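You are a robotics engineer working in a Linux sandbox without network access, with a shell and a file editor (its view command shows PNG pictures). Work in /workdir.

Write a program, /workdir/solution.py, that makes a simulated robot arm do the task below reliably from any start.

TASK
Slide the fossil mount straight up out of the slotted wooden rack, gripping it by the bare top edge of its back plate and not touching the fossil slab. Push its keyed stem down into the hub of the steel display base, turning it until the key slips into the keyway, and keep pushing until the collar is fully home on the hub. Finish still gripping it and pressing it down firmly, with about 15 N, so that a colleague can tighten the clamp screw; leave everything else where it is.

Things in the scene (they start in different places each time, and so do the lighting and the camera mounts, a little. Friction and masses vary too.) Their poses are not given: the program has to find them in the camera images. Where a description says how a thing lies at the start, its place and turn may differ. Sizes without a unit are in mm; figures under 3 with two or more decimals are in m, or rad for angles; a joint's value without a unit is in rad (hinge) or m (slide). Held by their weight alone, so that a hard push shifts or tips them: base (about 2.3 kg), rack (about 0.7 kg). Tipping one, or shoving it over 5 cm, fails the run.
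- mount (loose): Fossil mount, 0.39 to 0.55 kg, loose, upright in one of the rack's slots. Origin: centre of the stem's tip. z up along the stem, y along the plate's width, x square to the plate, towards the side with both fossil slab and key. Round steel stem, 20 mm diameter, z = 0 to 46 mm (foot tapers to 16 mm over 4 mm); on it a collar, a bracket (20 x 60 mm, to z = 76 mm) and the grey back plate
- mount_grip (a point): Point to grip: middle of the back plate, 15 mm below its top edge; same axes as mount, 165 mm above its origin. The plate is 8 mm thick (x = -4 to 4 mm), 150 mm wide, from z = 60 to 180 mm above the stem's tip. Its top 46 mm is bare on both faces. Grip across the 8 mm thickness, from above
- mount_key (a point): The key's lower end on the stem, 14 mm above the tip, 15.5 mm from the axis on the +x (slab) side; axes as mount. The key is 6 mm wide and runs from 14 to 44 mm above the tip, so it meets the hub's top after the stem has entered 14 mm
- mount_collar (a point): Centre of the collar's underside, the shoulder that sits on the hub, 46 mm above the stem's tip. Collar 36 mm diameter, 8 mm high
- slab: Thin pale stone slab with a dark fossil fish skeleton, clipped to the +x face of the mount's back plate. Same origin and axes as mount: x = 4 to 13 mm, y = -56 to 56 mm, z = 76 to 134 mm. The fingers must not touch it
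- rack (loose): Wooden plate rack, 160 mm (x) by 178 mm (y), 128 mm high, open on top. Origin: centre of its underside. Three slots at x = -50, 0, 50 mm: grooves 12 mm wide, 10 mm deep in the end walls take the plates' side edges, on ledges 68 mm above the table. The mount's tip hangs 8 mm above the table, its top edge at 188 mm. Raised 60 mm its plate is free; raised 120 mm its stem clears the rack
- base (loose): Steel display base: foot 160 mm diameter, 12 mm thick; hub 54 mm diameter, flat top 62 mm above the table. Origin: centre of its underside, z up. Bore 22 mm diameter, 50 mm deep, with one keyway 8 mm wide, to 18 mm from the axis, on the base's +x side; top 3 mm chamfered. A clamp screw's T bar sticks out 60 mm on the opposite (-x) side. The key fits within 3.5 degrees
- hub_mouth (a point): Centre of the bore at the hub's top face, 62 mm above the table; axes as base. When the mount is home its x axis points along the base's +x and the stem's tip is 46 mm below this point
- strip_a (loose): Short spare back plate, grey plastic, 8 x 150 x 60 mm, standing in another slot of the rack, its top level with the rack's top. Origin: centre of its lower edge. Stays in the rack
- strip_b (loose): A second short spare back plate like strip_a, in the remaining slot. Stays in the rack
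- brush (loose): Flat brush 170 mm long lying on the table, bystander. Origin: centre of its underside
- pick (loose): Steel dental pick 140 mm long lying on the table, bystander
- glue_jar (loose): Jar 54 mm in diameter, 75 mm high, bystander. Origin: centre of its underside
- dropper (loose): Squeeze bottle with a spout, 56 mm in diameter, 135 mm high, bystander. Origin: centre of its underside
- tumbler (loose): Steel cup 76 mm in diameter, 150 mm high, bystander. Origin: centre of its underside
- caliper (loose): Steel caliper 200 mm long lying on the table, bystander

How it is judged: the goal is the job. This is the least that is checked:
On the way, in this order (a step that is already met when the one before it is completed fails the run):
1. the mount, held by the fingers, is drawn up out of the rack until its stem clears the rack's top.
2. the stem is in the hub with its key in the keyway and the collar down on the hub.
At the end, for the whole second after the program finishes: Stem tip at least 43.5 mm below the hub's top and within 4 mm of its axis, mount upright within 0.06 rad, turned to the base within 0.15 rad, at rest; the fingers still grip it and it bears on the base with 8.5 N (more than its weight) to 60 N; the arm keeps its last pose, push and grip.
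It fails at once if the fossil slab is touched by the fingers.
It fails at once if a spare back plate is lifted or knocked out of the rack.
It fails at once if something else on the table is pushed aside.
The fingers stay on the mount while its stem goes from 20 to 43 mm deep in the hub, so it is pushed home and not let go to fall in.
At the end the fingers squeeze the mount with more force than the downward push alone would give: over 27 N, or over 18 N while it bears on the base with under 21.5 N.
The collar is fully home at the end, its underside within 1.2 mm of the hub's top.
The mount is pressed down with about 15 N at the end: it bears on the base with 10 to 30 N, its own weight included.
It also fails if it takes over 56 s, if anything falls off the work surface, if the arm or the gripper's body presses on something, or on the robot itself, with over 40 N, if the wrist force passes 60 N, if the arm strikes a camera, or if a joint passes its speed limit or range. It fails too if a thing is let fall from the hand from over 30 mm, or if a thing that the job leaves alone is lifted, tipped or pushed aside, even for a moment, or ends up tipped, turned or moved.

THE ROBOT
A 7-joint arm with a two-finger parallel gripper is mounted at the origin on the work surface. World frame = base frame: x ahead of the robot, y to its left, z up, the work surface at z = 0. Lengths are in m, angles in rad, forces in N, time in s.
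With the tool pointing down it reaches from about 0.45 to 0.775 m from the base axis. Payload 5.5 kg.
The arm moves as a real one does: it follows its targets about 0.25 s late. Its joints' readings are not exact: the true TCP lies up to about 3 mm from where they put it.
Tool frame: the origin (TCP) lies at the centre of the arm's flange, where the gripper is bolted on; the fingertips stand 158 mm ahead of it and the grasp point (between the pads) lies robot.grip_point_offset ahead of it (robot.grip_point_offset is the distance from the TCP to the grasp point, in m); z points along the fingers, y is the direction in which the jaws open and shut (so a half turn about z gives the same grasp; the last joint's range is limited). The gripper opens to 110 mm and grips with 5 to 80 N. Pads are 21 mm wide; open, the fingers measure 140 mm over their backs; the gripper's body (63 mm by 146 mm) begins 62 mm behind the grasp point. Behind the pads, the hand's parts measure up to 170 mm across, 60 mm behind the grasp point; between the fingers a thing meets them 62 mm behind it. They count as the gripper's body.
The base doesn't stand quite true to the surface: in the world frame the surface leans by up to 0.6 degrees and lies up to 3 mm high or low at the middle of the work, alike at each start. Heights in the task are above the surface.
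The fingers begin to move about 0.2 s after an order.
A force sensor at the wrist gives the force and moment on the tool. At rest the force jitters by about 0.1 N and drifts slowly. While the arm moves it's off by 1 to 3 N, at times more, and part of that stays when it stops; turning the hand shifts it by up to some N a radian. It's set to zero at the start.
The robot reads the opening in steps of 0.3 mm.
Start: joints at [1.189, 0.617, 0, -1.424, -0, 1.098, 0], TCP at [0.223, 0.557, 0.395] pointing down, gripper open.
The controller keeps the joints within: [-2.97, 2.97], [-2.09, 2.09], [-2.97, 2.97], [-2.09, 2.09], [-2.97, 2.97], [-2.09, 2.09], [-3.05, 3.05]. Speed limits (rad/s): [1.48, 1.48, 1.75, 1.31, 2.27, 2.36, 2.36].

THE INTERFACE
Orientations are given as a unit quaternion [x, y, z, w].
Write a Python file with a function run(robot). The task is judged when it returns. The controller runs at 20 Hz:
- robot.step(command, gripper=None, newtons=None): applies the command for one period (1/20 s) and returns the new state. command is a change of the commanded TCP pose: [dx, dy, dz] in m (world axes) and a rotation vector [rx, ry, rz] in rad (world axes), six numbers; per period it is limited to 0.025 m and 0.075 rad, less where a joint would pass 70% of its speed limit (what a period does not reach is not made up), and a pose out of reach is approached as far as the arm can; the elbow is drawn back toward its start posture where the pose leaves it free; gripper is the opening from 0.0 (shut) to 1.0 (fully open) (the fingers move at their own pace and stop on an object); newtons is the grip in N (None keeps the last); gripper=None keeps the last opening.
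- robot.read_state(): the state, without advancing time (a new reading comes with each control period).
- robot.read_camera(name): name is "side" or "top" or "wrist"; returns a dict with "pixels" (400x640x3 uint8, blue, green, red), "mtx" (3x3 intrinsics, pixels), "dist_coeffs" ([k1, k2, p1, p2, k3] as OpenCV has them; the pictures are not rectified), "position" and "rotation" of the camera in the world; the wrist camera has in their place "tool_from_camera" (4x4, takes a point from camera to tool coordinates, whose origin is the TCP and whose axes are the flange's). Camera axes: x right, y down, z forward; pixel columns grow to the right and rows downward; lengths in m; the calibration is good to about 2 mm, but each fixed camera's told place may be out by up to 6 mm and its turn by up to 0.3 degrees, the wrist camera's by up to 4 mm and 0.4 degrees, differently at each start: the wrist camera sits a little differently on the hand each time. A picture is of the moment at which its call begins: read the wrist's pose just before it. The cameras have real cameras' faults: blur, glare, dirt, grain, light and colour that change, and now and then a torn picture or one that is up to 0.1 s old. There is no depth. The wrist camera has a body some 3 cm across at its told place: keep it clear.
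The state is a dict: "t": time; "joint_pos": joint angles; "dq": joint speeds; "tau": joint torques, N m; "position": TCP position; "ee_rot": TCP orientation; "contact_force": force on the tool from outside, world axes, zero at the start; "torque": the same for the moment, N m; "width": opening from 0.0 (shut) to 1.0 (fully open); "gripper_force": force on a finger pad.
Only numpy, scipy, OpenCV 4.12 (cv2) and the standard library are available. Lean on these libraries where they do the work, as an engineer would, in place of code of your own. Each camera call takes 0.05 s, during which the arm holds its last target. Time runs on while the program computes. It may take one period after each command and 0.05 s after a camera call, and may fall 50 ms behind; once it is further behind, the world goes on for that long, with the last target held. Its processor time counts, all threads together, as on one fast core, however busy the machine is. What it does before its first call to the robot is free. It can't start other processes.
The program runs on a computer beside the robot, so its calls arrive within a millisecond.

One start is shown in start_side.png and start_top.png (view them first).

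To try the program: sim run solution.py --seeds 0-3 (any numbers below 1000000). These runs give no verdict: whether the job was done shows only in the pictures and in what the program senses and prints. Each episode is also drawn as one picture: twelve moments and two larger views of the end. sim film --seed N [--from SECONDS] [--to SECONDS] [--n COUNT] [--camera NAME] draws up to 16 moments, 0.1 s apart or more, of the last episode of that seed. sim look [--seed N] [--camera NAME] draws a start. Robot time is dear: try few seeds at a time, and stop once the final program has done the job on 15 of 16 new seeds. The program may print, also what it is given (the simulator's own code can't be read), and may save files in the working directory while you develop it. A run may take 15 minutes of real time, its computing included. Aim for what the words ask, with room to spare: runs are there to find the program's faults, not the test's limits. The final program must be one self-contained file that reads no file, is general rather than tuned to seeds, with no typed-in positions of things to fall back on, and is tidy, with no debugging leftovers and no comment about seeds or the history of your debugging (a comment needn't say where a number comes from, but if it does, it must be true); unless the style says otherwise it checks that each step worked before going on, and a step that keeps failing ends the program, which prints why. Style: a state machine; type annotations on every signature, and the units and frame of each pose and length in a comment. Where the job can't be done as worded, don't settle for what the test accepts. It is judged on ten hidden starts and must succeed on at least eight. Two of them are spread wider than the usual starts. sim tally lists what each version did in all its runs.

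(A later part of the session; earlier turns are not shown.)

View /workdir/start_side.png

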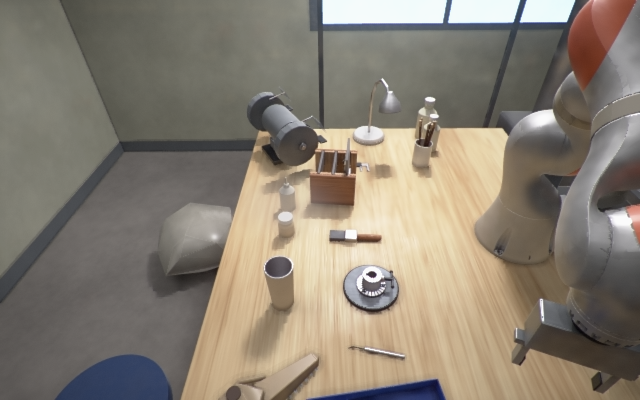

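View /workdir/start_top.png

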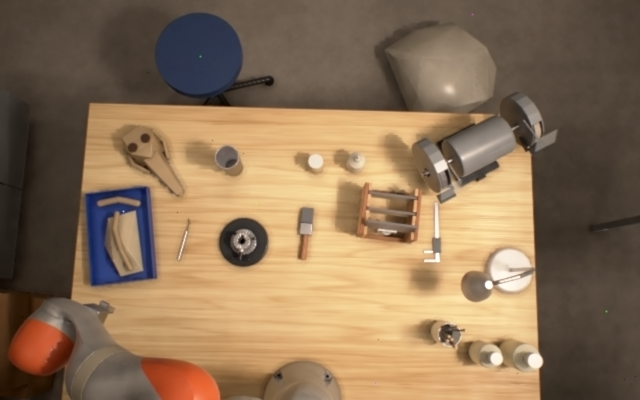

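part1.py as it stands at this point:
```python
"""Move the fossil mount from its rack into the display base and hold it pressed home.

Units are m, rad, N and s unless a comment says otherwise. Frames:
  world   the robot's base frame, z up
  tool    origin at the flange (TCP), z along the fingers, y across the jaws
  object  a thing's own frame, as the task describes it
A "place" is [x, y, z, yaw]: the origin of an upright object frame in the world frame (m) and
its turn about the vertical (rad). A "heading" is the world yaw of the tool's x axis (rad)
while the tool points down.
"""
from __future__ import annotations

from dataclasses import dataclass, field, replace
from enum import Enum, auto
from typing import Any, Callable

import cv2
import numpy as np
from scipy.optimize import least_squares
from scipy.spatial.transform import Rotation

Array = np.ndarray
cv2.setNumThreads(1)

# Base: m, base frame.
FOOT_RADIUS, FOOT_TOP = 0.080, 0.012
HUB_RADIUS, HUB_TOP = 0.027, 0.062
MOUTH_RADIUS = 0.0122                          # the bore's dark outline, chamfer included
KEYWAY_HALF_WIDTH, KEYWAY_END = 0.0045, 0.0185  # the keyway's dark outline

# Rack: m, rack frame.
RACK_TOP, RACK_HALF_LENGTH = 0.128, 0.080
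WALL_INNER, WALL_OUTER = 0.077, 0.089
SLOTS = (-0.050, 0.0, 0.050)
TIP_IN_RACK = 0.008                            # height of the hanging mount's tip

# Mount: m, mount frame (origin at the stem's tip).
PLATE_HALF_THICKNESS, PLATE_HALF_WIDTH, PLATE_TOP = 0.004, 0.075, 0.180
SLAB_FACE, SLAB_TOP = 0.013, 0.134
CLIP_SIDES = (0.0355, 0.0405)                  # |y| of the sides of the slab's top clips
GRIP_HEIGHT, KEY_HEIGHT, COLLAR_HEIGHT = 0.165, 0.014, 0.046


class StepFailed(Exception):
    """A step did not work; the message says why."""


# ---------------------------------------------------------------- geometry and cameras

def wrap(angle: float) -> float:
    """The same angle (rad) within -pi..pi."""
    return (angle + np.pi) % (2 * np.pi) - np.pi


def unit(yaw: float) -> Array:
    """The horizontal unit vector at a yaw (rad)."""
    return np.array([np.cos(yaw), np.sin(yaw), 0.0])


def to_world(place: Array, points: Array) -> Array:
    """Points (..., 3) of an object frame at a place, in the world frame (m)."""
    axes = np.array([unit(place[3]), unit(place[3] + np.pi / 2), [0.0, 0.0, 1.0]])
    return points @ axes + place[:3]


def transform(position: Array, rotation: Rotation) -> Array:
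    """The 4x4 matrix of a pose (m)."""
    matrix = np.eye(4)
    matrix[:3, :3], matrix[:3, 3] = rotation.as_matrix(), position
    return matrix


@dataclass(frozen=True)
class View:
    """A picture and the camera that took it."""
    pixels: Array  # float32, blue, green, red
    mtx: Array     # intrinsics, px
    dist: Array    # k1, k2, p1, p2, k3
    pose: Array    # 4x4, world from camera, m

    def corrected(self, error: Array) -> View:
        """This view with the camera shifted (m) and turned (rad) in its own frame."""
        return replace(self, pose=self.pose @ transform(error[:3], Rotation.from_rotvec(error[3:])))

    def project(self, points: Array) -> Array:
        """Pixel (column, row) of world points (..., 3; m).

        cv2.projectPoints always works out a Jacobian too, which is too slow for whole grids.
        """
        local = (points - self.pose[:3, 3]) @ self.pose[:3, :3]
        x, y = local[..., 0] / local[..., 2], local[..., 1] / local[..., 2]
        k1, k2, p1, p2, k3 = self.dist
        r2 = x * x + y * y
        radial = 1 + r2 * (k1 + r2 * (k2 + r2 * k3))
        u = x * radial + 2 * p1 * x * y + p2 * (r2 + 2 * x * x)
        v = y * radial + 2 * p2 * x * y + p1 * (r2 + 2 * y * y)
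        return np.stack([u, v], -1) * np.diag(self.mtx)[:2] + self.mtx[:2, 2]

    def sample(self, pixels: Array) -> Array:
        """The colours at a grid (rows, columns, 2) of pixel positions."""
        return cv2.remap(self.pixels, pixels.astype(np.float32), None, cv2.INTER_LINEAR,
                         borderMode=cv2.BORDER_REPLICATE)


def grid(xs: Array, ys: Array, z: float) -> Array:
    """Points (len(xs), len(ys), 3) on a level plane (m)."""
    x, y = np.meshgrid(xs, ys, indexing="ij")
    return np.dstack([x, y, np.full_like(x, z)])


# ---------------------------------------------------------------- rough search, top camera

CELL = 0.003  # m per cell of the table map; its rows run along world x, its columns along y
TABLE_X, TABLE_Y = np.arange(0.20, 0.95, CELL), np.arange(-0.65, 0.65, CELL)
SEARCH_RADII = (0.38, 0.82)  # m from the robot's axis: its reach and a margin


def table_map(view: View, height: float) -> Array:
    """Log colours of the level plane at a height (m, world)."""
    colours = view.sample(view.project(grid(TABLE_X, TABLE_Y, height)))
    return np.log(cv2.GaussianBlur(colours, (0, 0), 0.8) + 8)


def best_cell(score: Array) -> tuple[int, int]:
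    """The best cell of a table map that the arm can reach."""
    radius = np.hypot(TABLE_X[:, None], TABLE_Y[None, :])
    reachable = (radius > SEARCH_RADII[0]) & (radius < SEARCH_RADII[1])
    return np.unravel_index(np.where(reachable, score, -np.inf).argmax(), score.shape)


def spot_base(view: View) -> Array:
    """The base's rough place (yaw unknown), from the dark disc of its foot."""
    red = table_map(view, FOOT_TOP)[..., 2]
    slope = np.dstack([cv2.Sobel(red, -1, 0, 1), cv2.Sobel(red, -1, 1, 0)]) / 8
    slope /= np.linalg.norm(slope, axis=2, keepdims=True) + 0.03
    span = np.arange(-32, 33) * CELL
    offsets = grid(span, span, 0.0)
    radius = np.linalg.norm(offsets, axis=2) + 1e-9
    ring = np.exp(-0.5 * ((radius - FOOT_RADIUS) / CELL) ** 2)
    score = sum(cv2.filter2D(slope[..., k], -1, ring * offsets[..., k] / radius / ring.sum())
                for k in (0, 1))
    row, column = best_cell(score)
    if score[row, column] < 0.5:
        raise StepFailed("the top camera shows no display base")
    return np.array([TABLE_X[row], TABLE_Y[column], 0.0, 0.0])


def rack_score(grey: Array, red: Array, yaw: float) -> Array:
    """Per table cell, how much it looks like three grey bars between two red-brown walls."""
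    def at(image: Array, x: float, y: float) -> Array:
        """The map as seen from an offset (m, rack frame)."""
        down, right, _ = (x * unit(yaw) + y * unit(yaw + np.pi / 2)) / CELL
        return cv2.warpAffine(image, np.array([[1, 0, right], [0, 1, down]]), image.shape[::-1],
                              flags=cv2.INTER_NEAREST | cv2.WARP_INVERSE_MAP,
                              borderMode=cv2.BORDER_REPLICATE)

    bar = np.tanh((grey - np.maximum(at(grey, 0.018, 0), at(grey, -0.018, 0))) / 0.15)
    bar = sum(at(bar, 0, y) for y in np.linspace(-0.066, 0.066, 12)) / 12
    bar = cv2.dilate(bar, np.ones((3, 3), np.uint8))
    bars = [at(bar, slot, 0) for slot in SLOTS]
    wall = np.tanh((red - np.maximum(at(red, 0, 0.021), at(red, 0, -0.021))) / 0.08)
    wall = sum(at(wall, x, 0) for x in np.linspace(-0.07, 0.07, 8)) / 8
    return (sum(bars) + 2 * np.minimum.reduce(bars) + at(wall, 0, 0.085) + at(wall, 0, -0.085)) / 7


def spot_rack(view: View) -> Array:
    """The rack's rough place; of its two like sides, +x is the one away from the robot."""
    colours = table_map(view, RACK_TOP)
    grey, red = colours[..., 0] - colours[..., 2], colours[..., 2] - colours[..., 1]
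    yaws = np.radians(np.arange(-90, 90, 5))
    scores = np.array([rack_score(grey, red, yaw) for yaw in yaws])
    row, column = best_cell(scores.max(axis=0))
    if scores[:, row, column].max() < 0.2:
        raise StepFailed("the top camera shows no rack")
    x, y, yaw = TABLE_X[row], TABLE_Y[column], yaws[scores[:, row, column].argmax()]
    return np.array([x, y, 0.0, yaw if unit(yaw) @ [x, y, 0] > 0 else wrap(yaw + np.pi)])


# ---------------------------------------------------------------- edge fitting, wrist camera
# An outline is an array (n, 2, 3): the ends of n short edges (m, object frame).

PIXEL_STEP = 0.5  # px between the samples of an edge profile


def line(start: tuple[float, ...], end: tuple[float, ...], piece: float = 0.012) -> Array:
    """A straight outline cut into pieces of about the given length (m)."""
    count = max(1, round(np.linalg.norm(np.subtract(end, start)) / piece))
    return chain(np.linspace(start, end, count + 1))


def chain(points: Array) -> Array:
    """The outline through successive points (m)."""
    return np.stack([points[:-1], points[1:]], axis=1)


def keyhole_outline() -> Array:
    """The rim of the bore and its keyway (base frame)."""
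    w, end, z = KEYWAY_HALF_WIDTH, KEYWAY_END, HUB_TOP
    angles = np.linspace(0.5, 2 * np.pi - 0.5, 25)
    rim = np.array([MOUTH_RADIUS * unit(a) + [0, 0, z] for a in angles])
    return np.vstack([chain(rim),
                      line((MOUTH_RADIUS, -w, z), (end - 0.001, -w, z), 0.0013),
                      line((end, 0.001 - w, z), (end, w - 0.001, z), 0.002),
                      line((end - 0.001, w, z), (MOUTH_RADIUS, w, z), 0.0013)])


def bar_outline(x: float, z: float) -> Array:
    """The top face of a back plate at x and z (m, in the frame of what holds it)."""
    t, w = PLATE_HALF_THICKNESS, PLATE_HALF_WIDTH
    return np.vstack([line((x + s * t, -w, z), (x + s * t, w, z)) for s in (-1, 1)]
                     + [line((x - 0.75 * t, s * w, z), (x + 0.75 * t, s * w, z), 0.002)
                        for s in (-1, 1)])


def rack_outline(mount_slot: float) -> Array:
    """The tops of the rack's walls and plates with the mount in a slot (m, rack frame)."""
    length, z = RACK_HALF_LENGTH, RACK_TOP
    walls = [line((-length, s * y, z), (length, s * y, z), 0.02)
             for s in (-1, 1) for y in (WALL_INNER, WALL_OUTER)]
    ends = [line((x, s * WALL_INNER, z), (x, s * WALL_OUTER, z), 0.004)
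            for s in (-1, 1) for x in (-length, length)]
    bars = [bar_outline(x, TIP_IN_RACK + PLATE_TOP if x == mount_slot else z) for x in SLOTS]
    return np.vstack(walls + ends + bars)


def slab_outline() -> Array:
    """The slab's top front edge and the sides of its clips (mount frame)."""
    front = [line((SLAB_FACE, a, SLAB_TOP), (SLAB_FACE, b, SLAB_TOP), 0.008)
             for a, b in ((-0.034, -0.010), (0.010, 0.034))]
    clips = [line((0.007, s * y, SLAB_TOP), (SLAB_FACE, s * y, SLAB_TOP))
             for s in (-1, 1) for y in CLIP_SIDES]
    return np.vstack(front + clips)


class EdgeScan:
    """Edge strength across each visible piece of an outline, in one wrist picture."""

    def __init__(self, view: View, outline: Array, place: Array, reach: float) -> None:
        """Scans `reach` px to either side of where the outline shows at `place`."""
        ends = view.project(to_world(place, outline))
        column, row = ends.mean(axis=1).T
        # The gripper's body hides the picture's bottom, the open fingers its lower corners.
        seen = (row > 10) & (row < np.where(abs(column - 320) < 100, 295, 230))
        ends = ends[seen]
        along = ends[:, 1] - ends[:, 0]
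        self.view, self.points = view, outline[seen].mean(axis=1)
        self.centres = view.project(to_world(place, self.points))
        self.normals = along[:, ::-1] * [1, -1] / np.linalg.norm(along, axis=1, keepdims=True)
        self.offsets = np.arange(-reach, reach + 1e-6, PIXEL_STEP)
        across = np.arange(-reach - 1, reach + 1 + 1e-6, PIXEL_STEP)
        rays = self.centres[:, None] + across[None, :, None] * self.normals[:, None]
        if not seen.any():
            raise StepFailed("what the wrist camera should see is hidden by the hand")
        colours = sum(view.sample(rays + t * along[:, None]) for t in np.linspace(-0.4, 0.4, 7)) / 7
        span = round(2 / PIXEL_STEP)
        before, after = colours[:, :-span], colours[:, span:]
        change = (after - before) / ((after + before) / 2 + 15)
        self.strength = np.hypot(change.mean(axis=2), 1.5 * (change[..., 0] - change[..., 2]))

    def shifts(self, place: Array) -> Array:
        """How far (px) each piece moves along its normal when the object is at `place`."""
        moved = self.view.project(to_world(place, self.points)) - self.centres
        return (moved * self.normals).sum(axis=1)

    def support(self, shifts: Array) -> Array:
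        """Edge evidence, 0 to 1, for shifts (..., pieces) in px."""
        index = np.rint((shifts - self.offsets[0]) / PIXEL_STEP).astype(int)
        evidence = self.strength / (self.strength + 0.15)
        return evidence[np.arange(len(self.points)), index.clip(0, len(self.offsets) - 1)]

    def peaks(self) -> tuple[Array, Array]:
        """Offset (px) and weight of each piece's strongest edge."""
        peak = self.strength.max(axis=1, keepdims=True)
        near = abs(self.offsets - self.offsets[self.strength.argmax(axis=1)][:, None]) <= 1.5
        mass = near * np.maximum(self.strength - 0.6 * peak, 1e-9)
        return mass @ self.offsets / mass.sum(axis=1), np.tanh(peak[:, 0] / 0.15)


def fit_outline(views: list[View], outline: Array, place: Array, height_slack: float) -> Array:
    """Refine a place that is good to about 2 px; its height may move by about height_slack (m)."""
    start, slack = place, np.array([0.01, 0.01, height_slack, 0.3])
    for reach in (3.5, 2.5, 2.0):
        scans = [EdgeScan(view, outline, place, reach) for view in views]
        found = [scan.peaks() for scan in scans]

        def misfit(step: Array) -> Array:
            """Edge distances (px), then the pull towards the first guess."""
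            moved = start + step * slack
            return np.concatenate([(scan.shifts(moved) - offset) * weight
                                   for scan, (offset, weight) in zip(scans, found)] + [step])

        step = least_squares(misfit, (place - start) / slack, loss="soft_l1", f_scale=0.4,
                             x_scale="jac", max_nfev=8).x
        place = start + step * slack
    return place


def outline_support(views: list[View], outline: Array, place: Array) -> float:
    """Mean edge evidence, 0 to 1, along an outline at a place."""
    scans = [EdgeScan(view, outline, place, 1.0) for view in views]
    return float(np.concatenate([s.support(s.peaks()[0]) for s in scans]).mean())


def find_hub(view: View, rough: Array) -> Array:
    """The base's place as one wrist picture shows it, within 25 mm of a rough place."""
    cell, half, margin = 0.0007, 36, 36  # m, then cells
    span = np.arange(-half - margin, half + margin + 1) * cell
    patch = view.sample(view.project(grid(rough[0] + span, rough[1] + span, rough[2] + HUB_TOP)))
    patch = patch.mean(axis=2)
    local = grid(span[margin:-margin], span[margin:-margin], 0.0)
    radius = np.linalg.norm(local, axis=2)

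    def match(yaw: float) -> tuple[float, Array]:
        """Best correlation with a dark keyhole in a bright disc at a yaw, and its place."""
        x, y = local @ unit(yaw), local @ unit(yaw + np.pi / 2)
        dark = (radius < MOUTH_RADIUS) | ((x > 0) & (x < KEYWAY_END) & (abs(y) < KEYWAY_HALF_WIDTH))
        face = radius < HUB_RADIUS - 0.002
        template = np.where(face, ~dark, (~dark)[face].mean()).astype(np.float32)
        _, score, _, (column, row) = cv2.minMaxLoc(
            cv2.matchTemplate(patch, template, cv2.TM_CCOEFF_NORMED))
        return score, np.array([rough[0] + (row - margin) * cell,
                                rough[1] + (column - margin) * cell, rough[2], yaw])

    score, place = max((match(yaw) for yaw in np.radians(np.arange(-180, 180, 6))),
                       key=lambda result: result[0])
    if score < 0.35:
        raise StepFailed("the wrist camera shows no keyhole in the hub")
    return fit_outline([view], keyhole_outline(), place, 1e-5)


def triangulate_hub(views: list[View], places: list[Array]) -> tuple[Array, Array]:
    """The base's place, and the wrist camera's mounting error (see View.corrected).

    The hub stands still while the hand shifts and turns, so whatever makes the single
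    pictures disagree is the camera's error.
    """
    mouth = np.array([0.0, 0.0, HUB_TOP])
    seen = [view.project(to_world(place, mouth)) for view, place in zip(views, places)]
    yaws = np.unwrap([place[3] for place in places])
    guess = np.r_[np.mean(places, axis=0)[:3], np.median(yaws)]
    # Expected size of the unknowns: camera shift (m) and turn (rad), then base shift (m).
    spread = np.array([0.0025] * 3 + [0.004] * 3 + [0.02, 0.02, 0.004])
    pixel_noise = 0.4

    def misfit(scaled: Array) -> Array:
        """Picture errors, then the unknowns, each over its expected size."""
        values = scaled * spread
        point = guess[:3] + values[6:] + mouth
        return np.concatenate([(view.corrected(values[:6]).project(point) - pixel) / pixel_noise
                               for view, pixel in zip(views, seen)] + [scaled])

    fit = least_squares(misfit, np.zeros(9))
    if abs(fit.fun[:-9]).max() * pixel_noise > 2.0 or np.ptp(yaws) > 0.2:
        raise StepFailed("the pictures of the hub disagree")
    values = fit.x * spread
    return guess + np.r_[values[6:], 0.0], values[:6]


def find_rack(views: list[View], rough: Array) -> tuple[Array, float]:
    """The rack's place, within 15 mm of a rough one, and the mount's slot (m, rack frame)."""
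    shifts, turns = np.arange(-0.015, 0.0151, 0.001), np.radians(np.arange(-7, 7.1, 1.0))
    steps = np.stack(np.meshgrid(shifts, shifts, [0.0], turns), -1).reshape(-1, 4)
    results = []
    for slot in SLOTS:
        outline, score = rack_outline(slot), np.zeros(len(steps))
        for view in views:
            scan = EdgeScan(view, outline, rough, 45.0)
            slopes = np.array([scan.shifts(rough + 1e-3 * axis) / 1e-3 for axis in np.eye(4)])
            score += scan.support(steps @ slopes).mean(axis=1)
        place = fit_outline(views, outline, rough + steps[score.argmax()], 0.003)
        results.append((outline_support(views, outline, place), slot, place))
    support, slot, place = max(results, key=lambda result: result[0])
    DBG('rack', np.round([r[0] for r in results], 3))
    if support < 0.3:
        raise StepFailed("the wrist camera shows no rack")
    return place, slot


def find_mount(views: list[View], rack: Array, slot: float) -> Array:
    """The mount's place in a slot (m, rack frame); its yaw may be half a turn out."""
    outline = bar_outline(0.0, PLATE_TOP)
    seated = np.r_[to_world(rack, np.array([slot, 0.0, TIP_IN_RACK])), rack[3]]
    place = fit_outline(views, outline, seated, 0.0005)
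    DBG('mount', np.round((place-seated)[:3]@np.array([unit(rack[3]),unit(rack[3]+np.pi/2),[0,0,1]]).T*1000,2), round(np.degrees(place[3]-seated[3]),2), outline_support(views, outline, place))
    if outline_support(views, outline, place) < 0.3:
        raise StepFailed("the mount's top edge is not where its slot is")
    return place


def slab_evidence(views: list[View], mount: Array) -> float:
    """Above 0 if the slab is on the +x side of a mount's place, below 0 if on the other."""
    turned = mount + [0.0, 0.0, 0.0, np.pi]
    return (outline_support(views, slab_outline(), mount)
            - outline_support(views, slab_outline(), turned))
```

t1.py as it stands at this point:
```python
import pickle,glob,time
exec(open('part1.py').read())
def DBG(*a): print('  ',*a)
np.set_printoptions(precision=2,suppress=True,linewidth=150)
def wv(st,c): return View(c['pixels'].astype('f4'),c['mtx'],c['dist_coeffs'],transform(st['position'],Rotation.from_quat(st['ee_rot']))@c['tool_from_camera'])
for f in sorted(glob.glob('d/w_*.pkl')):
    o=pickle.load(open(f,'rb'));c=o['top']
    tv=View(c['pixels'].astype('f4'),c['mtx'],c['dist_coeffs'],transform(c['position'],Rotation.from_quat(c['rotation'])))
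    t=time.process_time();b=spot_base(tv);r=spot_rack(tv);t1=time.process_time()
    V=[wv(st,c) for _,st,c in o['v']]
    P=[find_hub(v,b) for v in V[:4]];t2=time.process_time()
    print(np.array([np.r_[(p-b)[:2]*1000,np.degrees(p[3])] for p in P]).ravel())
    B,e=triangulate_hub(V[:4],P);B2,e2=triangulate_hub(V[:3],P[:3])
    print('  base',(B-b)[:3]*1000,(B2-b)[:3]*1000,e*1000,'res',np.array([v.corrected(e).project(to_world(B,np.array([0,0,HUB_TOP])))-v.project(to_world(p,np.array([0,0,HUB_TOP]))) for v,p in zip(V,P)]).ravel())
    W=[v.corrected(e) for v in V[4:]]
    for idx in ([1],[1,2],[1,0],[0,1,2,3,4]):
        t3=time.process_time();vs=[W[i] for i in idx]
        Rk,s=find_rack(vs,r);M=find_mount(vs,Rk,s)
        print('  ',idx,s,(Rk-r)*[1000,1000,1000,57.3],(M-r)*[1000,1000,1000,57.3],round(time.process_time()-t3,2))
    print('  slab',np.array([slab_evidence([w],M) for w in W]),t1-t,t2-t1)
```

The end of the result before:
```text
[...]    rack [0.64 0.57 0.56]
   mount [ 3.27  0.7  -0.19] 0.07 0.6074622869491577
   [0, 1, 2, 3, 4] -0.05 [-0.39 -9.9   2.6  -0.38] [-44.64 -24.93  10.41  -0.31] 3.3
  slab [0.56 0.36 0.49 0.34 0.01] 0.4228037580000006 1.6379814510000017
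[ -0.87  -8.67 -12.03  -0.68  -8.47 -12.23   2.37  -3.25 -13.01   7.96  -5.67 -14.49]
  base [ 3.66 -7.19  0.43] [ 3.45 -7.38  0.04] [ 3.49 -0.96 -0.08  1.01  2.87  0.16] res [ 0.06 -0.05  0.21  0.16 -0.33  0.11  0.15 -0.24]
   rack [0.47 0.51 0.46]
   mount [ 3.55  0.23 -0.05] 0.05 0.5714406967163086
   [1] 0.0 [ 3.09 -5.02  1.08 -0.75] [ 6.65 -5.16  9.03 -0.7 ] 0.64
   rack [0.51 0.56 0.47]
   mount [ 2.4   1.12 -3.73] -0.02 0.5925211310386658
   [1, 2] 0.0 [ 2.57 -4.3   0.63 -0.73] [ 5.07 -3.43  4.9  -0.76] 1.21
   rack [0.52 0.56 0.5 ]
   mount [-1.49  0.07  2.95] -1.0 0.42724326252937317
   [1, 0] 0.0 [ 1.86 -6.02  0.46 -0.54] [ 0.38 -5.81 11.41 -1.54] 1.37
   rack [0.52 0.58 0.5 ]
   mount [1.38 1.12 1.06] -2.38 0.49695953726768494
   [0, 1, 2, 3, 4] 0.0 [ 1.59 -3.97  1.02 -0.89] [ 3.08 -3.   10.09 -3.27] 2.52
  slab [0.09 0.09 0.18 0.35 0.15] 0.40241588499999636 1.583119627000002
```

```bash
cd /workdir; python3 - <<'E'
s=open('part1.py').read()
def rep(a,b,new):
    global s
    i=s.index(a); j=s.index(b,i) if b else len(s)
    s=s[:i]+new+s[j:]
rep('def rack_outline','def slab_outline','''def rack_outline() -> Array:
    """The tops of the rack's walls, with a short plate in every slot (rack frame)."""
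    length, z = RACK_HALF_LENGTH, RACK_TOP
    walls = [line((-length, s * y, z), (length, s * y, z), 0.02)
             for s in (-1, 1) for y in (WALL_INNER, WALL_OUTER)]
    ends = [line((x, s * WALL_INNER, z), (x, s * WALL_OUTER, z), 0.002)
            for s in (-1, 1) for x in (-length, length)]
    return np.vstack(walls + ends + [bar_outline(slot, z) for slot in SLOTS])


''')
rep('class EdgeScan','def triangulate_hub','''class EdgeScan:
    """Edge strength across each visible piece of an outline, in one wrist picture."""

    def __init__(self, view: View, outline: Array, place: Array, reach: float) -> None:
        """Scans `reach` px to either side of where the outline shows at `place`."""
        ends = view.project(to_world(place, outline))
        column, row = ends.mean(axis=1).T
        # The gripper's body hides the picture's bottom, the open fingers its lower corners.
        seen = (row > 10) & (row < np.where(abs(column - 320) < 100, 295, 230))
        if not seen.any():
            raise StepFailed("the hand hides what the wrist camera should see")
        points, along = outline[seen].mean(axis=1), ends[seen, 1] - ends[seen, 0]
        centres = view.project(to_world(place, points))
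        normals = along[:, ::-1] * [1, -1] / np.linalg.norm(along, axis=1, keepdims=True)
        nudged = np.array([view.project(to_world(place + 1e-4 * e, points)) for e in np.eye(4)])
        # px along each piece's normal per unit change of the place, (4, pieces)
        self.slopes = ((nudged - centres) * normals).sum(axis=2) / 1e-4

        self.offsets = np.arange(-reach, reach + 1e-6, PIXEL_STEP)
        across = np.arange(-reach - 1, reach + 1 + 1e-6, PIXEL_STEP)
        rays = centres[:, None] + across[None, :, None] * normals[:, None]
        colours = sum(view.sample(rays + t * along[:, None]) for t in np.linspace(-0.4, 0.4, 7)) / 7
        span = round(2 / PIXEL_STEP)
        before, after = colours[:, :-span], colours[:, span:]
        change = (after - before) / ((after + before) / 2 + 15)
        self.strength = np.hypot(change.mean(axis=2), 1.5 * (change[..., 0] - change[..., 2]))

    def support(self, steps: Array) -> Array:
        """Edge evidence, 0 to 1, of each piece (n, pieces) for changes (n, 4) of the place."""
        index = np.rint((steps @ self.slopes - self.offsets[0]) / PIXEL_STEP).astype(int)
        evidence = self.strength / (self.strength + 0.15)
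        return evidence[np.arange(len(evidence)), index.clip(0, len(self.offsets) - 1)]

    def peaks(self) -> tuple[Array, Array]:
        """Offset (px) and weight of each piece's strongest edge."""
        peak = self.strength.max(axis=1, keepdims=True)
        near = abs(self.offsets - self.offsets[self.strength.argmax(axis=1)][:, None]) <= 1.5
        mass = near * np.maximum(self.strength - 0.6 * peak, 1e-9)
        return mass @ self.offsets / mass.sum(axis=1), np.tanh(peak[:, 0] / 0.15)


def search_outline(views: list[View], outline: Array, place: Array,
                   ranges: tuple[float, float, float], cell: float) -> tuple[float, Array]:
    """The best mean edge evidence (0 to 1) of an outline near a place, and where it is.

    The ranges are along the object's x and y (m) and about z (rad), searched in cells (m).
    """
    cells = (cell, cell, cell / 0.06)
    xs, ys, turns = (c * np.arange(-round(r / c), round(r / c) + 1) for r, c in zip(ranges, cells))
    steps = np.stack(np.meshgrid(xs, ys, [0.0], turns), -1).reshape(-1, 4)
    steps[:, :3] = to_world(place, steps[:, :3]) - place[:3]
    reach = np.ceil(2 + 1800 * (max(ranges[:2]) + 0.09 * ranges[2]))  # under 1800 px per m
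    score = np.hstack([EdgeScan(view, outline, place, reach).support(steps)
                       for view in views]).mean(axis=1)
    return float(score.max()), place + steps[score.argmax()]


def fit_outline(views: list[View], outline: Array, place: Array, height_slack: float) -> Array:
    """Refine a place that is good to about 2 px; its height may move by about height_slack (m)."""
    start, slack = place, np.array([0.01, 0.01, height_slack, 0.3])
    for reach in (3.5, 2.5, 2.0):
        scans = [EdgeScan(view, outline, place, reach) for view in views]
        offsets, weights = np.hstack([scan.peaks() for scan in scans])
        slopes = np.hstack([scan.slopes for scan in scans]).T
        # Rows: the edges' distances (px), then a pull towards the first guess.
        matrix = np.vstack([slopes * slack * weights[:, None], np.eye(4)])
        wanted = np.r_[offsets * weights, (start - place) / slack]
        fit = least_squares(lambda x: matrix @ x - wanted, np.zeros(4), lambda x: matrix.copy(),
                            loss="soft_l1", f_scale=0.4, ftol=1e-3)
        place = place + fit.x * slack
    return place


def find_hub(view: View, rough: Array) -> Array:
    """The base's place as one wrist picture shows it, within 25 mm of a rough place."""
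    cell, half, margin = 0.0007, 36, 36  # m, then cells
    span = np.arange(-half - margin, half + margin + 1) * cell
    patch = view.sample(view.project(grid(rough[0] + span, rough[1] + span, rough[2] + HUB_TOP)))
    patch = patch.mean(axis=2)
    local = grid(span[margin:-margin], span[margin:-margin], 0.0)
    radius = np.linalg.norm(local, axis=2)
    bore, face = radius < MOUTH_RADIUS, radius < HUB_RADIUS - 0.002

    def match(dark: Array, image: Array) -> tuple[float, Array]:
        """Best correlation with a dark shape on the hub's bright face, and its corner (cells)."""
        template = np.where(face, ~dark, (~dark)[face].mean()).astype(np.float32)
        _, score, _, corner = cv2.minMaxLoc(
            cv2.matchTemplate(image, template, cv2.TM_CCOEFF_NORMED))
        return score, np.array(corner[::-1])

    def keyhole(yaw: float) -> Array:
        """Mask of the bore with its keyway at a yaw."""
        x, y = local @ unit(yaw), local @ unit(yaw + np.pi / 2)
        return bore | ((x > 0) & (x < KEYWAY_END) & (abs(y) < KEYWAY_HALF_WIDTH))

    row, column = match(bore, patch)[1]
    centred = patch[row:row + 2 * half + 1, column:column + 2 * half + 1]
    yaw = max(np.radians(np.arange(-180, 180, 4)),
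              key=lambda yaw: -centred[keyhole(yaw) & ~bore].mean())
    score, corner = match(keyhole(yaw), patch)
    DBG('hub', round(score, 2))
    if score < 0.35:
        raise StepFailed("the wrist camera shows no keyhole in the hub")
    place = np.r_[rough[:2] + (corner - margin) * cell, rough[2], yaw]
    return fit_outline([view], keyhole_outline(), place, 1e-5)


''')
rep('def find_rack',None,'''def find_rack(views: list[View], rough: Array) -> Array:
    """The rack's place, within 18 mm and 0.14 rad of a rough one."""
    outline = rack_outline()
    support, place = search_outline(views, outline, rough, (0.018, 0.018, 0.14), 0.0015)
    DBG('rack', round(support, 2))
    if support < 0.3:
        raise StepFailed("the wrist camera shows no rack")
    return fit_outline(views, outline, place, 0.003)


def find_mount(views: list[View], rack: Array) -> tuple[Array, Array]:
    """The mount's place if it stood centred in its slot, and its place by its top edge.

    The two differ because it leans in its grooves. Both yaws may be half a turn out.
    """
    tall, short = bar_outline(0.0, PLATE_TOP), bar_outline(0.0, RACK_TOP - TIP_IN_RACK)
    results = []
    for slot in SLOTS:
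        centred = np.r_[to_world(rack, np.array([slot, 0.0, TIP_IN_RACK])), rack[3]]
        is_tall, top = search_outline(views, tall, centred, (0.006, 0.002, 0.025), 0.0005)
        is_short, _ = search_outline(views, short, centred, (0.002, 0.002, 0.025), 0.0005)
        results.append((is_tall - is_short, centred, top))
    DBG('slots', np.round([r[0] for r in results], 2))
    results.sort(key=lambda result: -result[0])
    (best, centred, top), (second, _, _) = results[:2]
    if best - second < 0.08:
        raise StepFailed("cannot tell which slot holds the mount")
    return centred, fit_outline(views, tall, top, 0.0005)


def slab_evidence(view: View, mount: Array) -> float:
    """Edge evidence, 0 to 1, for a slab on the +x face of a mount, in a view from that side."""
    return search_outline([view], slab_outline(), mount, (0.003, 0.001, 0.0), 0.0005)[0]
''')
open('part1.py','w').write(s)
t=open('t1.py').read()
i=t.index('    for idx in')
t=t[:i]+'''    for idx in ([1],[1,4]):
        t3=time.process_time();vs=[W[i] for i in idx]
        Rk=find_rack(vs,r);C,M=find_mount(vs,Rk)
        print('  ',idx,(Rk-r)*[1000,1000,1000,57.3],(M-C)[:3]@np.array([unit(C[3]),unit(C[3]+np.pi/2),[0,0,1]]).T*1000,57.3*(M-C)[3],round(time.process_time()-t3,2))
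    print('  slab+',np.array([slab_evidence(W[i],M) for i in (1,3)]),'-',slab_evidence(W[4],M+[0,0,0,np.pi]),t1-t,t2-t1)
'''
open('t1.py','w').write(t)
E
python3 t1.py
```

```text
   hub 0.88
   hub 0.85
   hub 0.78
   hub 0.91
[ -1.44  -3.08 -37.32  -1.63  -3.59 -38.14  -3.35  -5.42 -40.02  -5.42  -3.52 -39.84]
  base [-3.45 -3.5   1.11] [-3.38 -3.58  1.24] [-1.62  0.04  0.46 -1.35 -1.17 -0.03] res [-0.02  0.13  0.06 -0.15 -0.    0.12 -0.07 -0.06]
   rack 0.46
   slots [-0.37  0.35 -0.29]
   [1] [-6.36 -5.4   2.88  0.74] [3.22 0.59 0.06] -0.205014296201187 0.52
   rack 0.47
   slots [-0.09  0.33 -0.36]
   [1, 4] [-6.35 -4.3   2.96  0.66] [ 3.41 -0.16  0.28] -0.16299105093633678 0.56
  slab+ [0.66 0.68] - 0.35830843448638916 0.8398864899999998 0.18221867700000027
   hub 0.85
   hub 0.82
   hub 0.86
   hub 0.79
[  7.91  -5.59 -29.19   7.42  -5.41 -29.46   3.4   -4.33 -29.69   4.66  -0.01 -30.67]
  base [ 6.05 -2.76  0.84] [ 5.97 -2.83  0.68] [-0.96 -1.94 -0.18  1.71 -2.13 -0.39] res [-0.16 -0.06  0.18  0.09 -0.13  0.02  0.05 -0.1 ]
   rack 0.46
   slots [-0.43  0.36 -0.22]
   [1] [10.67  3.16 -1.   -0.64] [ 2.75  0.44 -0.59] -0.0574214847178934 0.15
   rack 0.46
   slots [-0.27  0.29 -0.35]
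   [1, 4] [10.86  3.33 -1.01 -0.68] [3.27 0.82 0.71] 0.06228520307660613 0.32
  slab+ [0.6  0.71] - 0.2800886034965515 0.7037727810000005 0.21365998299999944
   hub 0.88
   hub 0.88
   hub 0.81
   hub 0.82
[ -1.4   -5.64 -29.33  -1.07  -5.64 -29.68   0.84  -5.64 -31.2    0.85  -6.7  -32.97]
  base [-0.05 -6.31 -0.3 ] [-0.15 -6.63 -0.46] [ 0.32  0.44 -0.   -0.41  2.41  0.58] res [ 0.22  0.01  0.18  0.01 -0.34  0.32  0.02 -0.33]
   rack 0.45
   slots [-0.32  0.26 -0.24]
   [1] [-1.01 -8.55  5.2  -2.08] [ 3.32  0.36 -0.63] -0.31864613975478706 0.28
   rack 0.46
   slots [-0.17  0.27 -0.32]
   [1, 4] [-1.9  -7.69  3.59 -2.21] [ 3.88 -0.21 -0.06] -0.058153922632695934 0.32
  slab+ [0.72 0.72] - 0.3522152006626129 0.4637458059999995 0.10942957500000006
   hub 0.89
   hub 0.85
   hub 0.87
   hub 0.86
[-0.1  -6.86 29.62  0.24 -7.03 29.36  1.09 -1.17 27.79  6.55 -1.88 26.45]
  base [ 3.43 -4.39  1.28] [ 3.53 -4.49  1.5 ] [ 2.54 -1.74  0.05  1.17  2.58  0.25] res [ 0.1  -0.01  0.   -0.16  0.08  0.2  -0.11 -0.07]
   rack 0.46
   slots [-0.36 -0.36  0.34]
   [1] [ 3.59  0.27 -2.15  1.22] [0.74 0.15 0.13] 0.016978023836875137 0.15
   rack 0.51
   slots [-0.16 -0.27  0.34]
   [1, 4] [ 3.45  0.81 -2.9   1.25] [ 1.13 -0.18  0.98] -0.08301084779119985 0.3
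  slab+ [0.74 0.71] - 0.09154701977968216 0.4440911009999997 0.10910405000000001
   hub 0.88
   hub 0.85
   hub 0.81
   hub 0.85
[ 6.98 -6.24 18.62  7.18 -6.34 18.29  5.17 -5.3  18.4   6.13 -2.98 14.95]
  base [ 6.63 -4.65  0.92] [ 6.62 -4.8   0.89] [-0.74 -1.12  0.07  0.67  0.84  0.36] res [ 0.12  0.    0.03 -0.03 -0.11  0.15 -0.02 -0.14]
   rack 0.45
   slots [ 0.27 -0.33 -0.22]
   [1] [-0.14 -9.93  2.76 -0.36] [-0.17  0.54 -0.  ] 6.773837205190315 0.44
   rack 0.47
   slots [ 0.25 -0.28 -0.32]
   [1, 4] [-0.26 -9.84  2.41 -0.28] [-4.55  2.19  0.07] 0.8852962124326851 0.3
  slab+ [0.6  0.61] - 0.4569593071937561 0.5670892480000003 0.10545356700000053
   hub 0.87
   hub 0.76
   hub 0.82
   hub 0.88
[ -0.87  -8.67 -12.03  -0.68  -8.47 -12.23   2.38  -3.25 -13.03   7.96  -5.67 -14.47]
  base [ 3.66 -7.19  0.42] [ 3.45 -7.38  0.04] [ 3.49 -0.95 -0.08  1.02  2.87  0.16] res [ 0.06 -0.06  0.21  0.15 -0.33  0.11  0.14 -0.24]
   rack 0.44
   slots [-0.31  0.26 -0.17]
   [1] [ 2.89 -5.1   1.04 -0.71] [ 3.74  0.32 -0.03] 0.004627409758555419 0.16
   rack 0.45
   slots [-0.2   0.27 -0.26]
   [1, 4] [ 2.3  -4.23  0.06 -0.71] [ 3.9   0.18 -0.67] 0.09544542170727079 0.31
  slab+ [0.66 0.67] - 0.2779983580112457 0.5256924669999989 0.11004605299999959
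```

```bash
cd /workdir; python3 - <<'E'
s=open('part1.py').read()
s=s.replace('''    """The slab's top front edge and the sides of its clips (mount frame)."""
    front = [line((SLAB_FACE, a, SLAB_TOP), (SLAB_FACE, b, SLAB_TOP), 0.008)
             for a, b in ((-0.034, -0.010), (0.010, 0.034))]
''','''    """The slab's top face and the sides of the clips on it (mount frame)."""
    face = [line((x, -0.034, SLAB_TOP), (x, 0.034, SLAB_TOP))
            for x in (PLATE_HALF_THICKNESS, SLAB_FACE)]
''').replace('np.vstack(front + clips)','np.vstack(face + clips)')
open('part1.py','w').write(s)
E
python3 t1.py | grep slab
cat > part2.py <<'E'


# ---------------------------------------------------------------- the arm

PERIOD = 0.05         # s
FULL_OPENING = 0.110  # m
WRIST_LIMIT = 2.95    # rad, the last joint's range less a margin
VIEW_RADII = (0.40, 0.76)  # m from the robot's axis, for poses that only take a picture


def pointing_down(heading: float) -> Rotation:
    """The tool's orientation (world) at a heading (rad)."""
    return Rotation.from_euler("xz", [np.pi, heading])


def wrist_angle(position: Array, heading: float) -> float:
    """About where the last joint stands (rad) with the TCP at a position (m, world)."""
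    return wrap(np.arctan2(position[1], position[0]) - np.pi - heading)


def highest_tcp(position: Array) -> float:
    """The greatest TCP height (m, world) above a position that leaves the elbow bent."""
    shoulder, stretch, wrist = 0.36, 0.812, 0.126  # m: its height, reach to the wrist, to the TCP
    return shoulder - wrist + np.sqrt(max(stretch ** 2 - position[:2] @ position[:2], 0.0))


class Arm:
    """Absolute, tool-down motion on top of the robot's relative commands."""

    def __init__(self, robot: Any) -> None:
        self.robot = robot
        self.state = robot.read_state()
        self.target = self.position                              # commanded TCP, m, world
        self.attitude = Rotation.from_quat(self.state["ee_rot"])  # commanded, world
        x_axis = self.attitude.apply([1.0, 0.0, 0.0])
        self.heading = float(np.arctan2(x_axis[1], x_axis[0]))   # commanded, rad

    @property
    def position(self) -> Array:
        """The measured TCP (m, world)."""
        return np.array(self.state["position"])

    @property
    def force(self) -> Array:
        """The wrist force (N, world)."""
        return np.array(self.state["contact_force"])

    @property
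    def opening(self) -> float:
        """The gap between the pads (m)."""
        return self.state["width"] * FULL_OPENING

    def step(self, position: Array, heading: float) -> None:
        """Command a TCP position (m, world) and a heading (rad) for one period."""
        attitude = pointing_down(heading)
        turn = (attitude * self.attitude.inv()).as_rotvec()
        self.state = self.robot.step(np.r_[position - self.target, turn])
        self.target, self.attitude, self.heading = np.array(position), attitude, heading
        LOG(self)

    def set_jaws(self, opening: float, newtons: float | None = None) -> None:
        """Start the fingers towards an opening (m) with a grip (N)."""
        self.state = self.robot.step(np.zeros(6), gripper=opening / FULL_OPENING, newtons=newtons)

    def hold(self, seconds: float) -> Array:
        """Keep the target; returns the mean wrist force (N, world) meanwhile."""
        forces = []
        for _ in range(round(seconds / PERIOD)):
            self.step(self.target, self.heading)
            forces.append(self.force)
        return np.mean(forces, axis=0)

    def glide(self, position: Array, heading: float, speed: float = 0.35,
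              watch: Callable[[], None] | None = None) -> None:
        """Lead the target along a straight line to a position (m, world) and heading (rad).

        The wrist turns the way that keeps it within its range; `watch` runs every period.
        """
        start, first = self.target, self.heading
        bearing = np.arctan2(position[1], position[0]) - np.arctan2(start[1], start[0])
        turn = bearing + wrist_angle(start, first) - wrist_angle(position, heading)
        cruise = max(np.linalg.norm(position - start) / speed, abs(turn) / 1.2)
        # A steady speed, eased in and out.
        rates = np.convolve(np.ones(int(cruise / PERIOD) + 1), np.hanning(9)[1:-1])
        for share in np.cumsum(rates) / rates.sum():
            self.step(start + share * (position - start), first + share * turn)
            if watch:
                watch()

    def settle(self) -> bool:
        """Wait for the arm to stop; tells whether it stands on its target.

        The controller drops whatever motion exceeds its limits, so a miss means that its
        target is not ours, and ours is reset to where the arm stands.
        """
        self.hold(0.25)
        for _ in range(30):
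            miss = Rotation.from_quat(self.state["ee_rot"]) * self.attitude.inv()
            if np.linalg.norm(self.position - self.target) < 0.0004 and miss.magnitude() < 0.002:
                return True
            if abs(self.state["dq"]).max() < 0.003:
                break
            self.hold(PERIOD)
        DBG('miss', (self.position - self.target)*1000, miss.magnitude())
        self.target, self.attitude = self.position, Rotation.from_quat(self.state["ee_rot"])
        return False

    def go(self, position: Array, heading: float, speed: float = 0.35) -> None:
        """Move to a TCP position (m, world) and heading (rad) and come to rest there."""
        for _ in range(3):
            self.glide(position, heading, speed)
            if self.settle():
                return
            speed = min(speed, 0.04)
        raise StepFailed(f"the arm does not reach {np.round(position, 3)}")

    def look(self, camera: str) -> View:
        """The mean of three pictures from a camera; the arm must be at rest."""
        state = self.robot.read_state()
        shots = [self.robot.read_camera(camera) for _ in range(3)]
        shot = shots[0]
        if camera == "wrist":
            tool = transform(state["position"], Rotation.from_quat(state["ee_rot"]))
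            pose = tool @ shot["tool_from_camera"]
        else:
            pose = transform(shot["position"], Rotation.from_quat(shot["rotation"]))
        pixels = sum(each["pixels"].astype(np.float32) for each in shots) / len(shots)
        return KEEP(View(pixels, np.array(shot["mtx"]), np.array(shot["dist_coeffs"]), pose))

    def look_from(self, position: Array, heading: float) -> View:
        """A wrist picture from as near a TCP position (m, world) as is within easy reach."""
        radius = np.linalg.norm(position[:2])
        self.glide(np.r_[position[:2] * np.clip(radius, *VIEW_RADII) / radius, position[2]], heading)
        self.settle()
        return self.look("wrist")


# ---------------------------------------------------------------- the job

CAMERA_OFFSET = 0.067  # m, the wrist camera's distance from the tool's axis, along tool -x
HIGH_VIEW, LOW_VIEW = 0.43, 0.33  # TCP heights, m, world
GRIP = 60.0            # N


class State(Enum):
    """The steps of the job, in order."""
    SURVEY = auto()
    MEASURE_BASE = auto()
    MEASURE_MOUNT = auto()
    GRASP = auto()
    DRAW_OUT = auto()
    CARRY = auto()
    ENTER_BORE = auto()
    DONE = auto()


@dataclass
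class Job:
    """The state machine: each step does its part, checks it and names the next state."""
    arm: Arm
    base: Array = field(init=False)          # place
    rack: Array = field(init=False)          # place
    mount: Array = field(init=False)         # place, as it hangs in the rack
    camera_error: Array = field(init=False)  # see View.corrected
    jaw_turn: float = field(init=False)      # rad, heading less the held mount's yaw
    tare: Array = field(init=False)          # N, world, wrist force with the mount hanging free

    @property
    def tip_to_tcp(self) -> Array:
        """From the held mount's tip to the TCP (m, world)."""
        return np.array([0.0, 0.0, GRIP_HEIGHT + self.arm.robot.grip_point_offset])

    def survey(self) -> State:
        """Find the base and the rack roughly with the top camera."""
        view = self.arm.look("top")
        self.base, self.rack = spot_base(view), spot_rack(view)
        return State.MEASURE_BASE

    def measure_base(self) -> State:
        """Look at the hub from three poses, which also calibrates the wrist camera."""
        arm, centre = self.arm, self.base[:3] * [1, 1, 0]
        outward = np.arctan2(centre[1], centre[0])
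        views = [arm.look_from(centre - CAMERA_OFFSET * unit(outward) + [0, 0, HIGH_VIEW],
                               outward + np.pi)]
        places = [find_hub(views[0], self.base)]
        # Looking along the keyway, its depth cannot make it seem turned.
        centre, yaw = places[0][:3] * [1, 1, 0], places[0][3]
        along = min(yaw, yaw + np.pi, key=lambda h: abs(wrist_angle(centre, h)))
        across = min(along - np.pi / 2, along + np.pi / 2,
                     key=lambda h: abs(wrist_angle(centre, h)))
        for heading in (along, across):
            views.append(arm.look_from(centre + [0, 0, LOW_VIEW], heading))
            places.append(find_hub(views[-1], places[0]))
        self.base, self.camera_error = triangulate_hub(views, places)
        DBG('base', self.base*[1000,1000,1000,57.3], [round(p[3]*57.3,1) for p in places], self.camera_error*1000)
        return State.MEASURE_MOUNT

    def measure_mount(self) -> State:
        """Find the mount's slot, then look at both its faces to see which bears the slab."""
        arm, up = self.arm, np.array([0.0, 0.0, HIGH_VIEW])
        normal, facing = unit(self.rack[3]), self.rack[3] + np.pi

        def look_from(spot: Array, heading: float) -> View:
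            """A calibrated wrist view from above a spot (m, world)."""
            return arm.look_from(spot * [1, 1, 0] + up, heading).corrected(self.camera_error)

        arm.glide(arm.target * [1, 1, 0] + up, arm.heading)
        views = [look_from(self.rack[:3] - 0.04 * normal, facing)]
        rack = find_rack(views, self.rack)
        centred, _ = find_mount(views, rack)
        views.append(look_from(centred[:3] + (0.06 - CAMERA_OFFSET) * normal, facing))
        sideways = min(rack[3] - np.pi / 2, rack[3] + np.pi / 2,
                       key=lambda h: abs(wrist_angle(centred, h)))
        views.append(look_from(centred[:3] - 0.06 * normal, sideways))
        rack = fit_outline(views, rack_outline(), rack, 0.003)
        centred, top = find_mount(views, rack)

        half_turn = np.array([0.0, 0.0, 0.0, np.pi])
        lead = slab_evidence(views[1], top) - slab_evidence(views[2], top + half_turn)
        DBG('mount', centred*[1000,1000,1000,57.3], (top-centred)[:3]@np.array([unit(rack[3]),unit(rack[3]+np.pi/2),[0,0,1]]).T*1000, 'lead', lead)
        if abs(lead) < 0.06:
            raise StepFailed("cannot tell which face of the mount bears the slab")
        # The jaws will stand the plate upright, so they aim at the middle of its grooves.
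        width = unit(rack[3] + np.pi / 2)
        self.mount = centred + np.r_[width * (width @ (top - centred)[:3]), 0.0]
        if lead < 0:
            self.mount += half_turn
        self.jaw_turn = min(-np.pi / 2, np.pi / 2, key=lambda turn: max(
            abs(wrist_angle(place, place[3] + turn)) for place in (self.mount, self.base)))
        return State.GRASP

    def grasp(self) -> State:
        arm, heading = self.arm, self.mount[3] + self.jaw_turn
        grip = self.mount[:3] + self.tip_to_tcp
        arm.set_jaws(0.04)
        arm.glide(grip + [0, 0, 0.06], heading)
        arm.go(grip, heading, 0.1)
        DBG('pre', arm.state['t'], arm.hold(0.2), arm.opening)
        arm.set_jaws(0.0, GRIP)
        arm.hold(1.5)
        DBG('post', arm.state['t'], arm.hold(0.2), arm.opening)
        return State.DRAW_OUT

    def draw_out(self) -> State:
        arm = self.arm
        arm.glide(arm.target + [0, 0, 0.07], arm.heading, 0.05)
        arm.glide(np.r_[arm.target[:2], min(highest_tcp(arm.target), 0.48)], arm.heading, 0.1)
        arm.settle()
        return State.CARRY

    def carry(self) -> State:
        arm, heading = self.arm, self.base[3] + self.jaw_turn
        hover = self.base[:3] + [0, 0, HUB_TOP + 0.008] + self.tip_to_tcp
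        arm.glide(np.r_[hover[:2], min(highest_tcp(hover), 0.48)], heading, 0.25)
        arm.go(hover, heading, 0.15)
        self.tare = arm.hold(0.3)
        DBG('tare', arm.state['t'], self.tare)
        return State.ENTER_BORE

    def enter_bore(self) -> State:
        arm = self.arm
        z0 = self.base[2] + HUB_TOP + self.tip_to_tcp[2]
        for i in range(400):
            d = z0 - arm.target[2]
            arm.step(arm.target - [0, 0, (0.006 if d < 0.04 else 0.002) * PERIOD], arm.heading)
            if (arm.force - self.tare)[2] > 6: break
        DBG('contact', arm.state['t'], (z0 - arm.position[2])*1000, arm.force - self.tare)
        arm.hold(1.0)
        arm.step(arm.target + [0, 0, 0.0002], arm.heading); arm.hold(1.0)
        arm.step(arm.target - [0, 0, 0.0002], arm.heading); arm.hold(1.0)
        return State.DONE


def run(robot: Any) -> None:
    """Run the state machine until the job is done or a step keeps failing."""
    job, state = Job(Arm(robot)), State.SURVEY
    while state is not State.DONE:
        DBG(state.name, round(job.arm.state['t'], 2))
        try:
            state = getattr(job, state.name.lower())()
        except StepFailed as failure:
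            print(f"{state.name} failed: {failure}")
            break
E
cat > dbg.py <<'E'

import pickle, time as _time
_L=[];_V=[]
np.set_printoptions(precision=2,suppress=True,linewidth=150)
def DBG(*a): print(*a)
def LOG(a): s=a.state; _L.append(np.r_[s['t'],a.target,a.heading,s['position'],s['contact_force'],s['torque'],s['width'],s['gripper_force'],s['ee_rot']])
def KEEP(v): _V.append(v); return v
_run=run
def run(robot):
    try: _run(robot)
    finally:
        n='d/r_%d.pkl'%int(_time.time()*1000); print(n)
        pickle.dump((np.array(_L),[(v.pixels.round().astype('u1'),v.mtx,v.dist,v.pose) for v in _V]),open(n,'wb'))
E
cat part1.py part2.py dbg.py > dev.py; sim run dev.py --seeds 20-21
```

```text
  slab+ [0.65 0.63] - 0.3070683479309082 0.622893054 0.1577273910000001
  slab+ [0.5  0.59] - 0.2103983461856842 0.48410914699999985 0.1693797810000004
  slab+ [0.64 0.66] - 0.32136082649230957 0.4240724739999999 0.10286334099999994
  slab+ [0.65 0.68] - 0.06997215002775192 0.5056422430000005 0.10660530499999954
  slab+ [0.43 0.41] - 0.4845452904701233 0.5282313710000004 0.10679621999999966
  slab+ [0.62 0.59] - 0.27858036756515503 0.507797076000001 0.10592493299999894
seed 20: ran (42.28 s, 0.48 s of it while the program computed)
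  peaks (forces smoothed over 0.04 s; joint_speed as a share of its limit): {'wrist_N': 15.76, 'joint_speed': 0.47}
  printed:
    SURVEY 0.0
    MEASURE_BASE 0.0
    hub 0.9
    hub 0.88
    hub 0.87
    base [505.59 199.2    3.65  37.49] [np.float64(37.1), np.float64(39.3), np.float64(37.5)] [-0.5   0.32  1.56 -1.4   3.42  4.55]
    MEASURE_MOUNT 6.62
    rack 0.5
    slots [-0.57  0.2  -0.18]
    slots [-0.45  0.23 -0.33]
    mount [ 501.   -335.74   12.04  -22.72] [3.72 0.34 0.51] lead 0.448314368724823
    GRASP 13.38
    pre 15.4833 [ 0.01 -0.98  0.27] 0.04012760180995475
    post 17.2333 [-0.62 -0.56  0.68] 0.007748778280542986
    DRAW_OUT 17.43
    CARRY 20.93
    tare 25.0833 [ 0.49 -0.58 -4.52]
    ENTER_BORE 25.08
    contact 37.8833 49.111786014415294 [-1.18  0.31  8.31]
    d/r_1799215558436.pkl
seed 21: ran (40.25 s, 0.3 s of it while the program computed)
  peaks (forces smoothed over 0.04 s; joint_speed as a share of its limit): {'wrist_N': 16.72, 'joint_speed': 0.65}
  printed:
    SURVEY 0.0
    MEASURE_BASE 0.0
    miss [2.76 1.19 1.35] 0.0020394846148317014
    hub 0.89
    hub 0.87
    hub 0.84
    base [ 459.34 -108.79    2.15  -29.24] [np.float64(-27.5), np.float64(-32.4), np.float64(-29.2)] [ 0.79  1.26  1.21 -1.34 -2.99 -3.77]
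    MEASURE_MOUNT 7.18
    rack 0.5
    slots [-0.48  0.21 -0.24]
    slots [-0.38  0.28 -0.4 ]
    mount [651.13 134.21   8.94 -12.35] [3.71 0.07 0.73] lead 0.23064345121383667
    GRASP 13.45
    pre 15.55 [0.59 0.09 0.2 ] 0.04012760180995475
    post 17.3 [-0.17  0.14  1.63] 0.007748778280542986
    DRAW_OUT 17.5
    CARRY 21.05
    tare 24.4 [-0.02  0.22 -3.67]
    ENTER_BORE 24.4
    contact 35.85 46.45549365155055 [-0.88 -0.1   6.35]
    d/r_1799215556683.pkl
seed 20 drawn, picture: /workdir/pics/film_16_20.png
seed 21 drawn, picture: /workdir/pics/film_16_21.png
2 run
```

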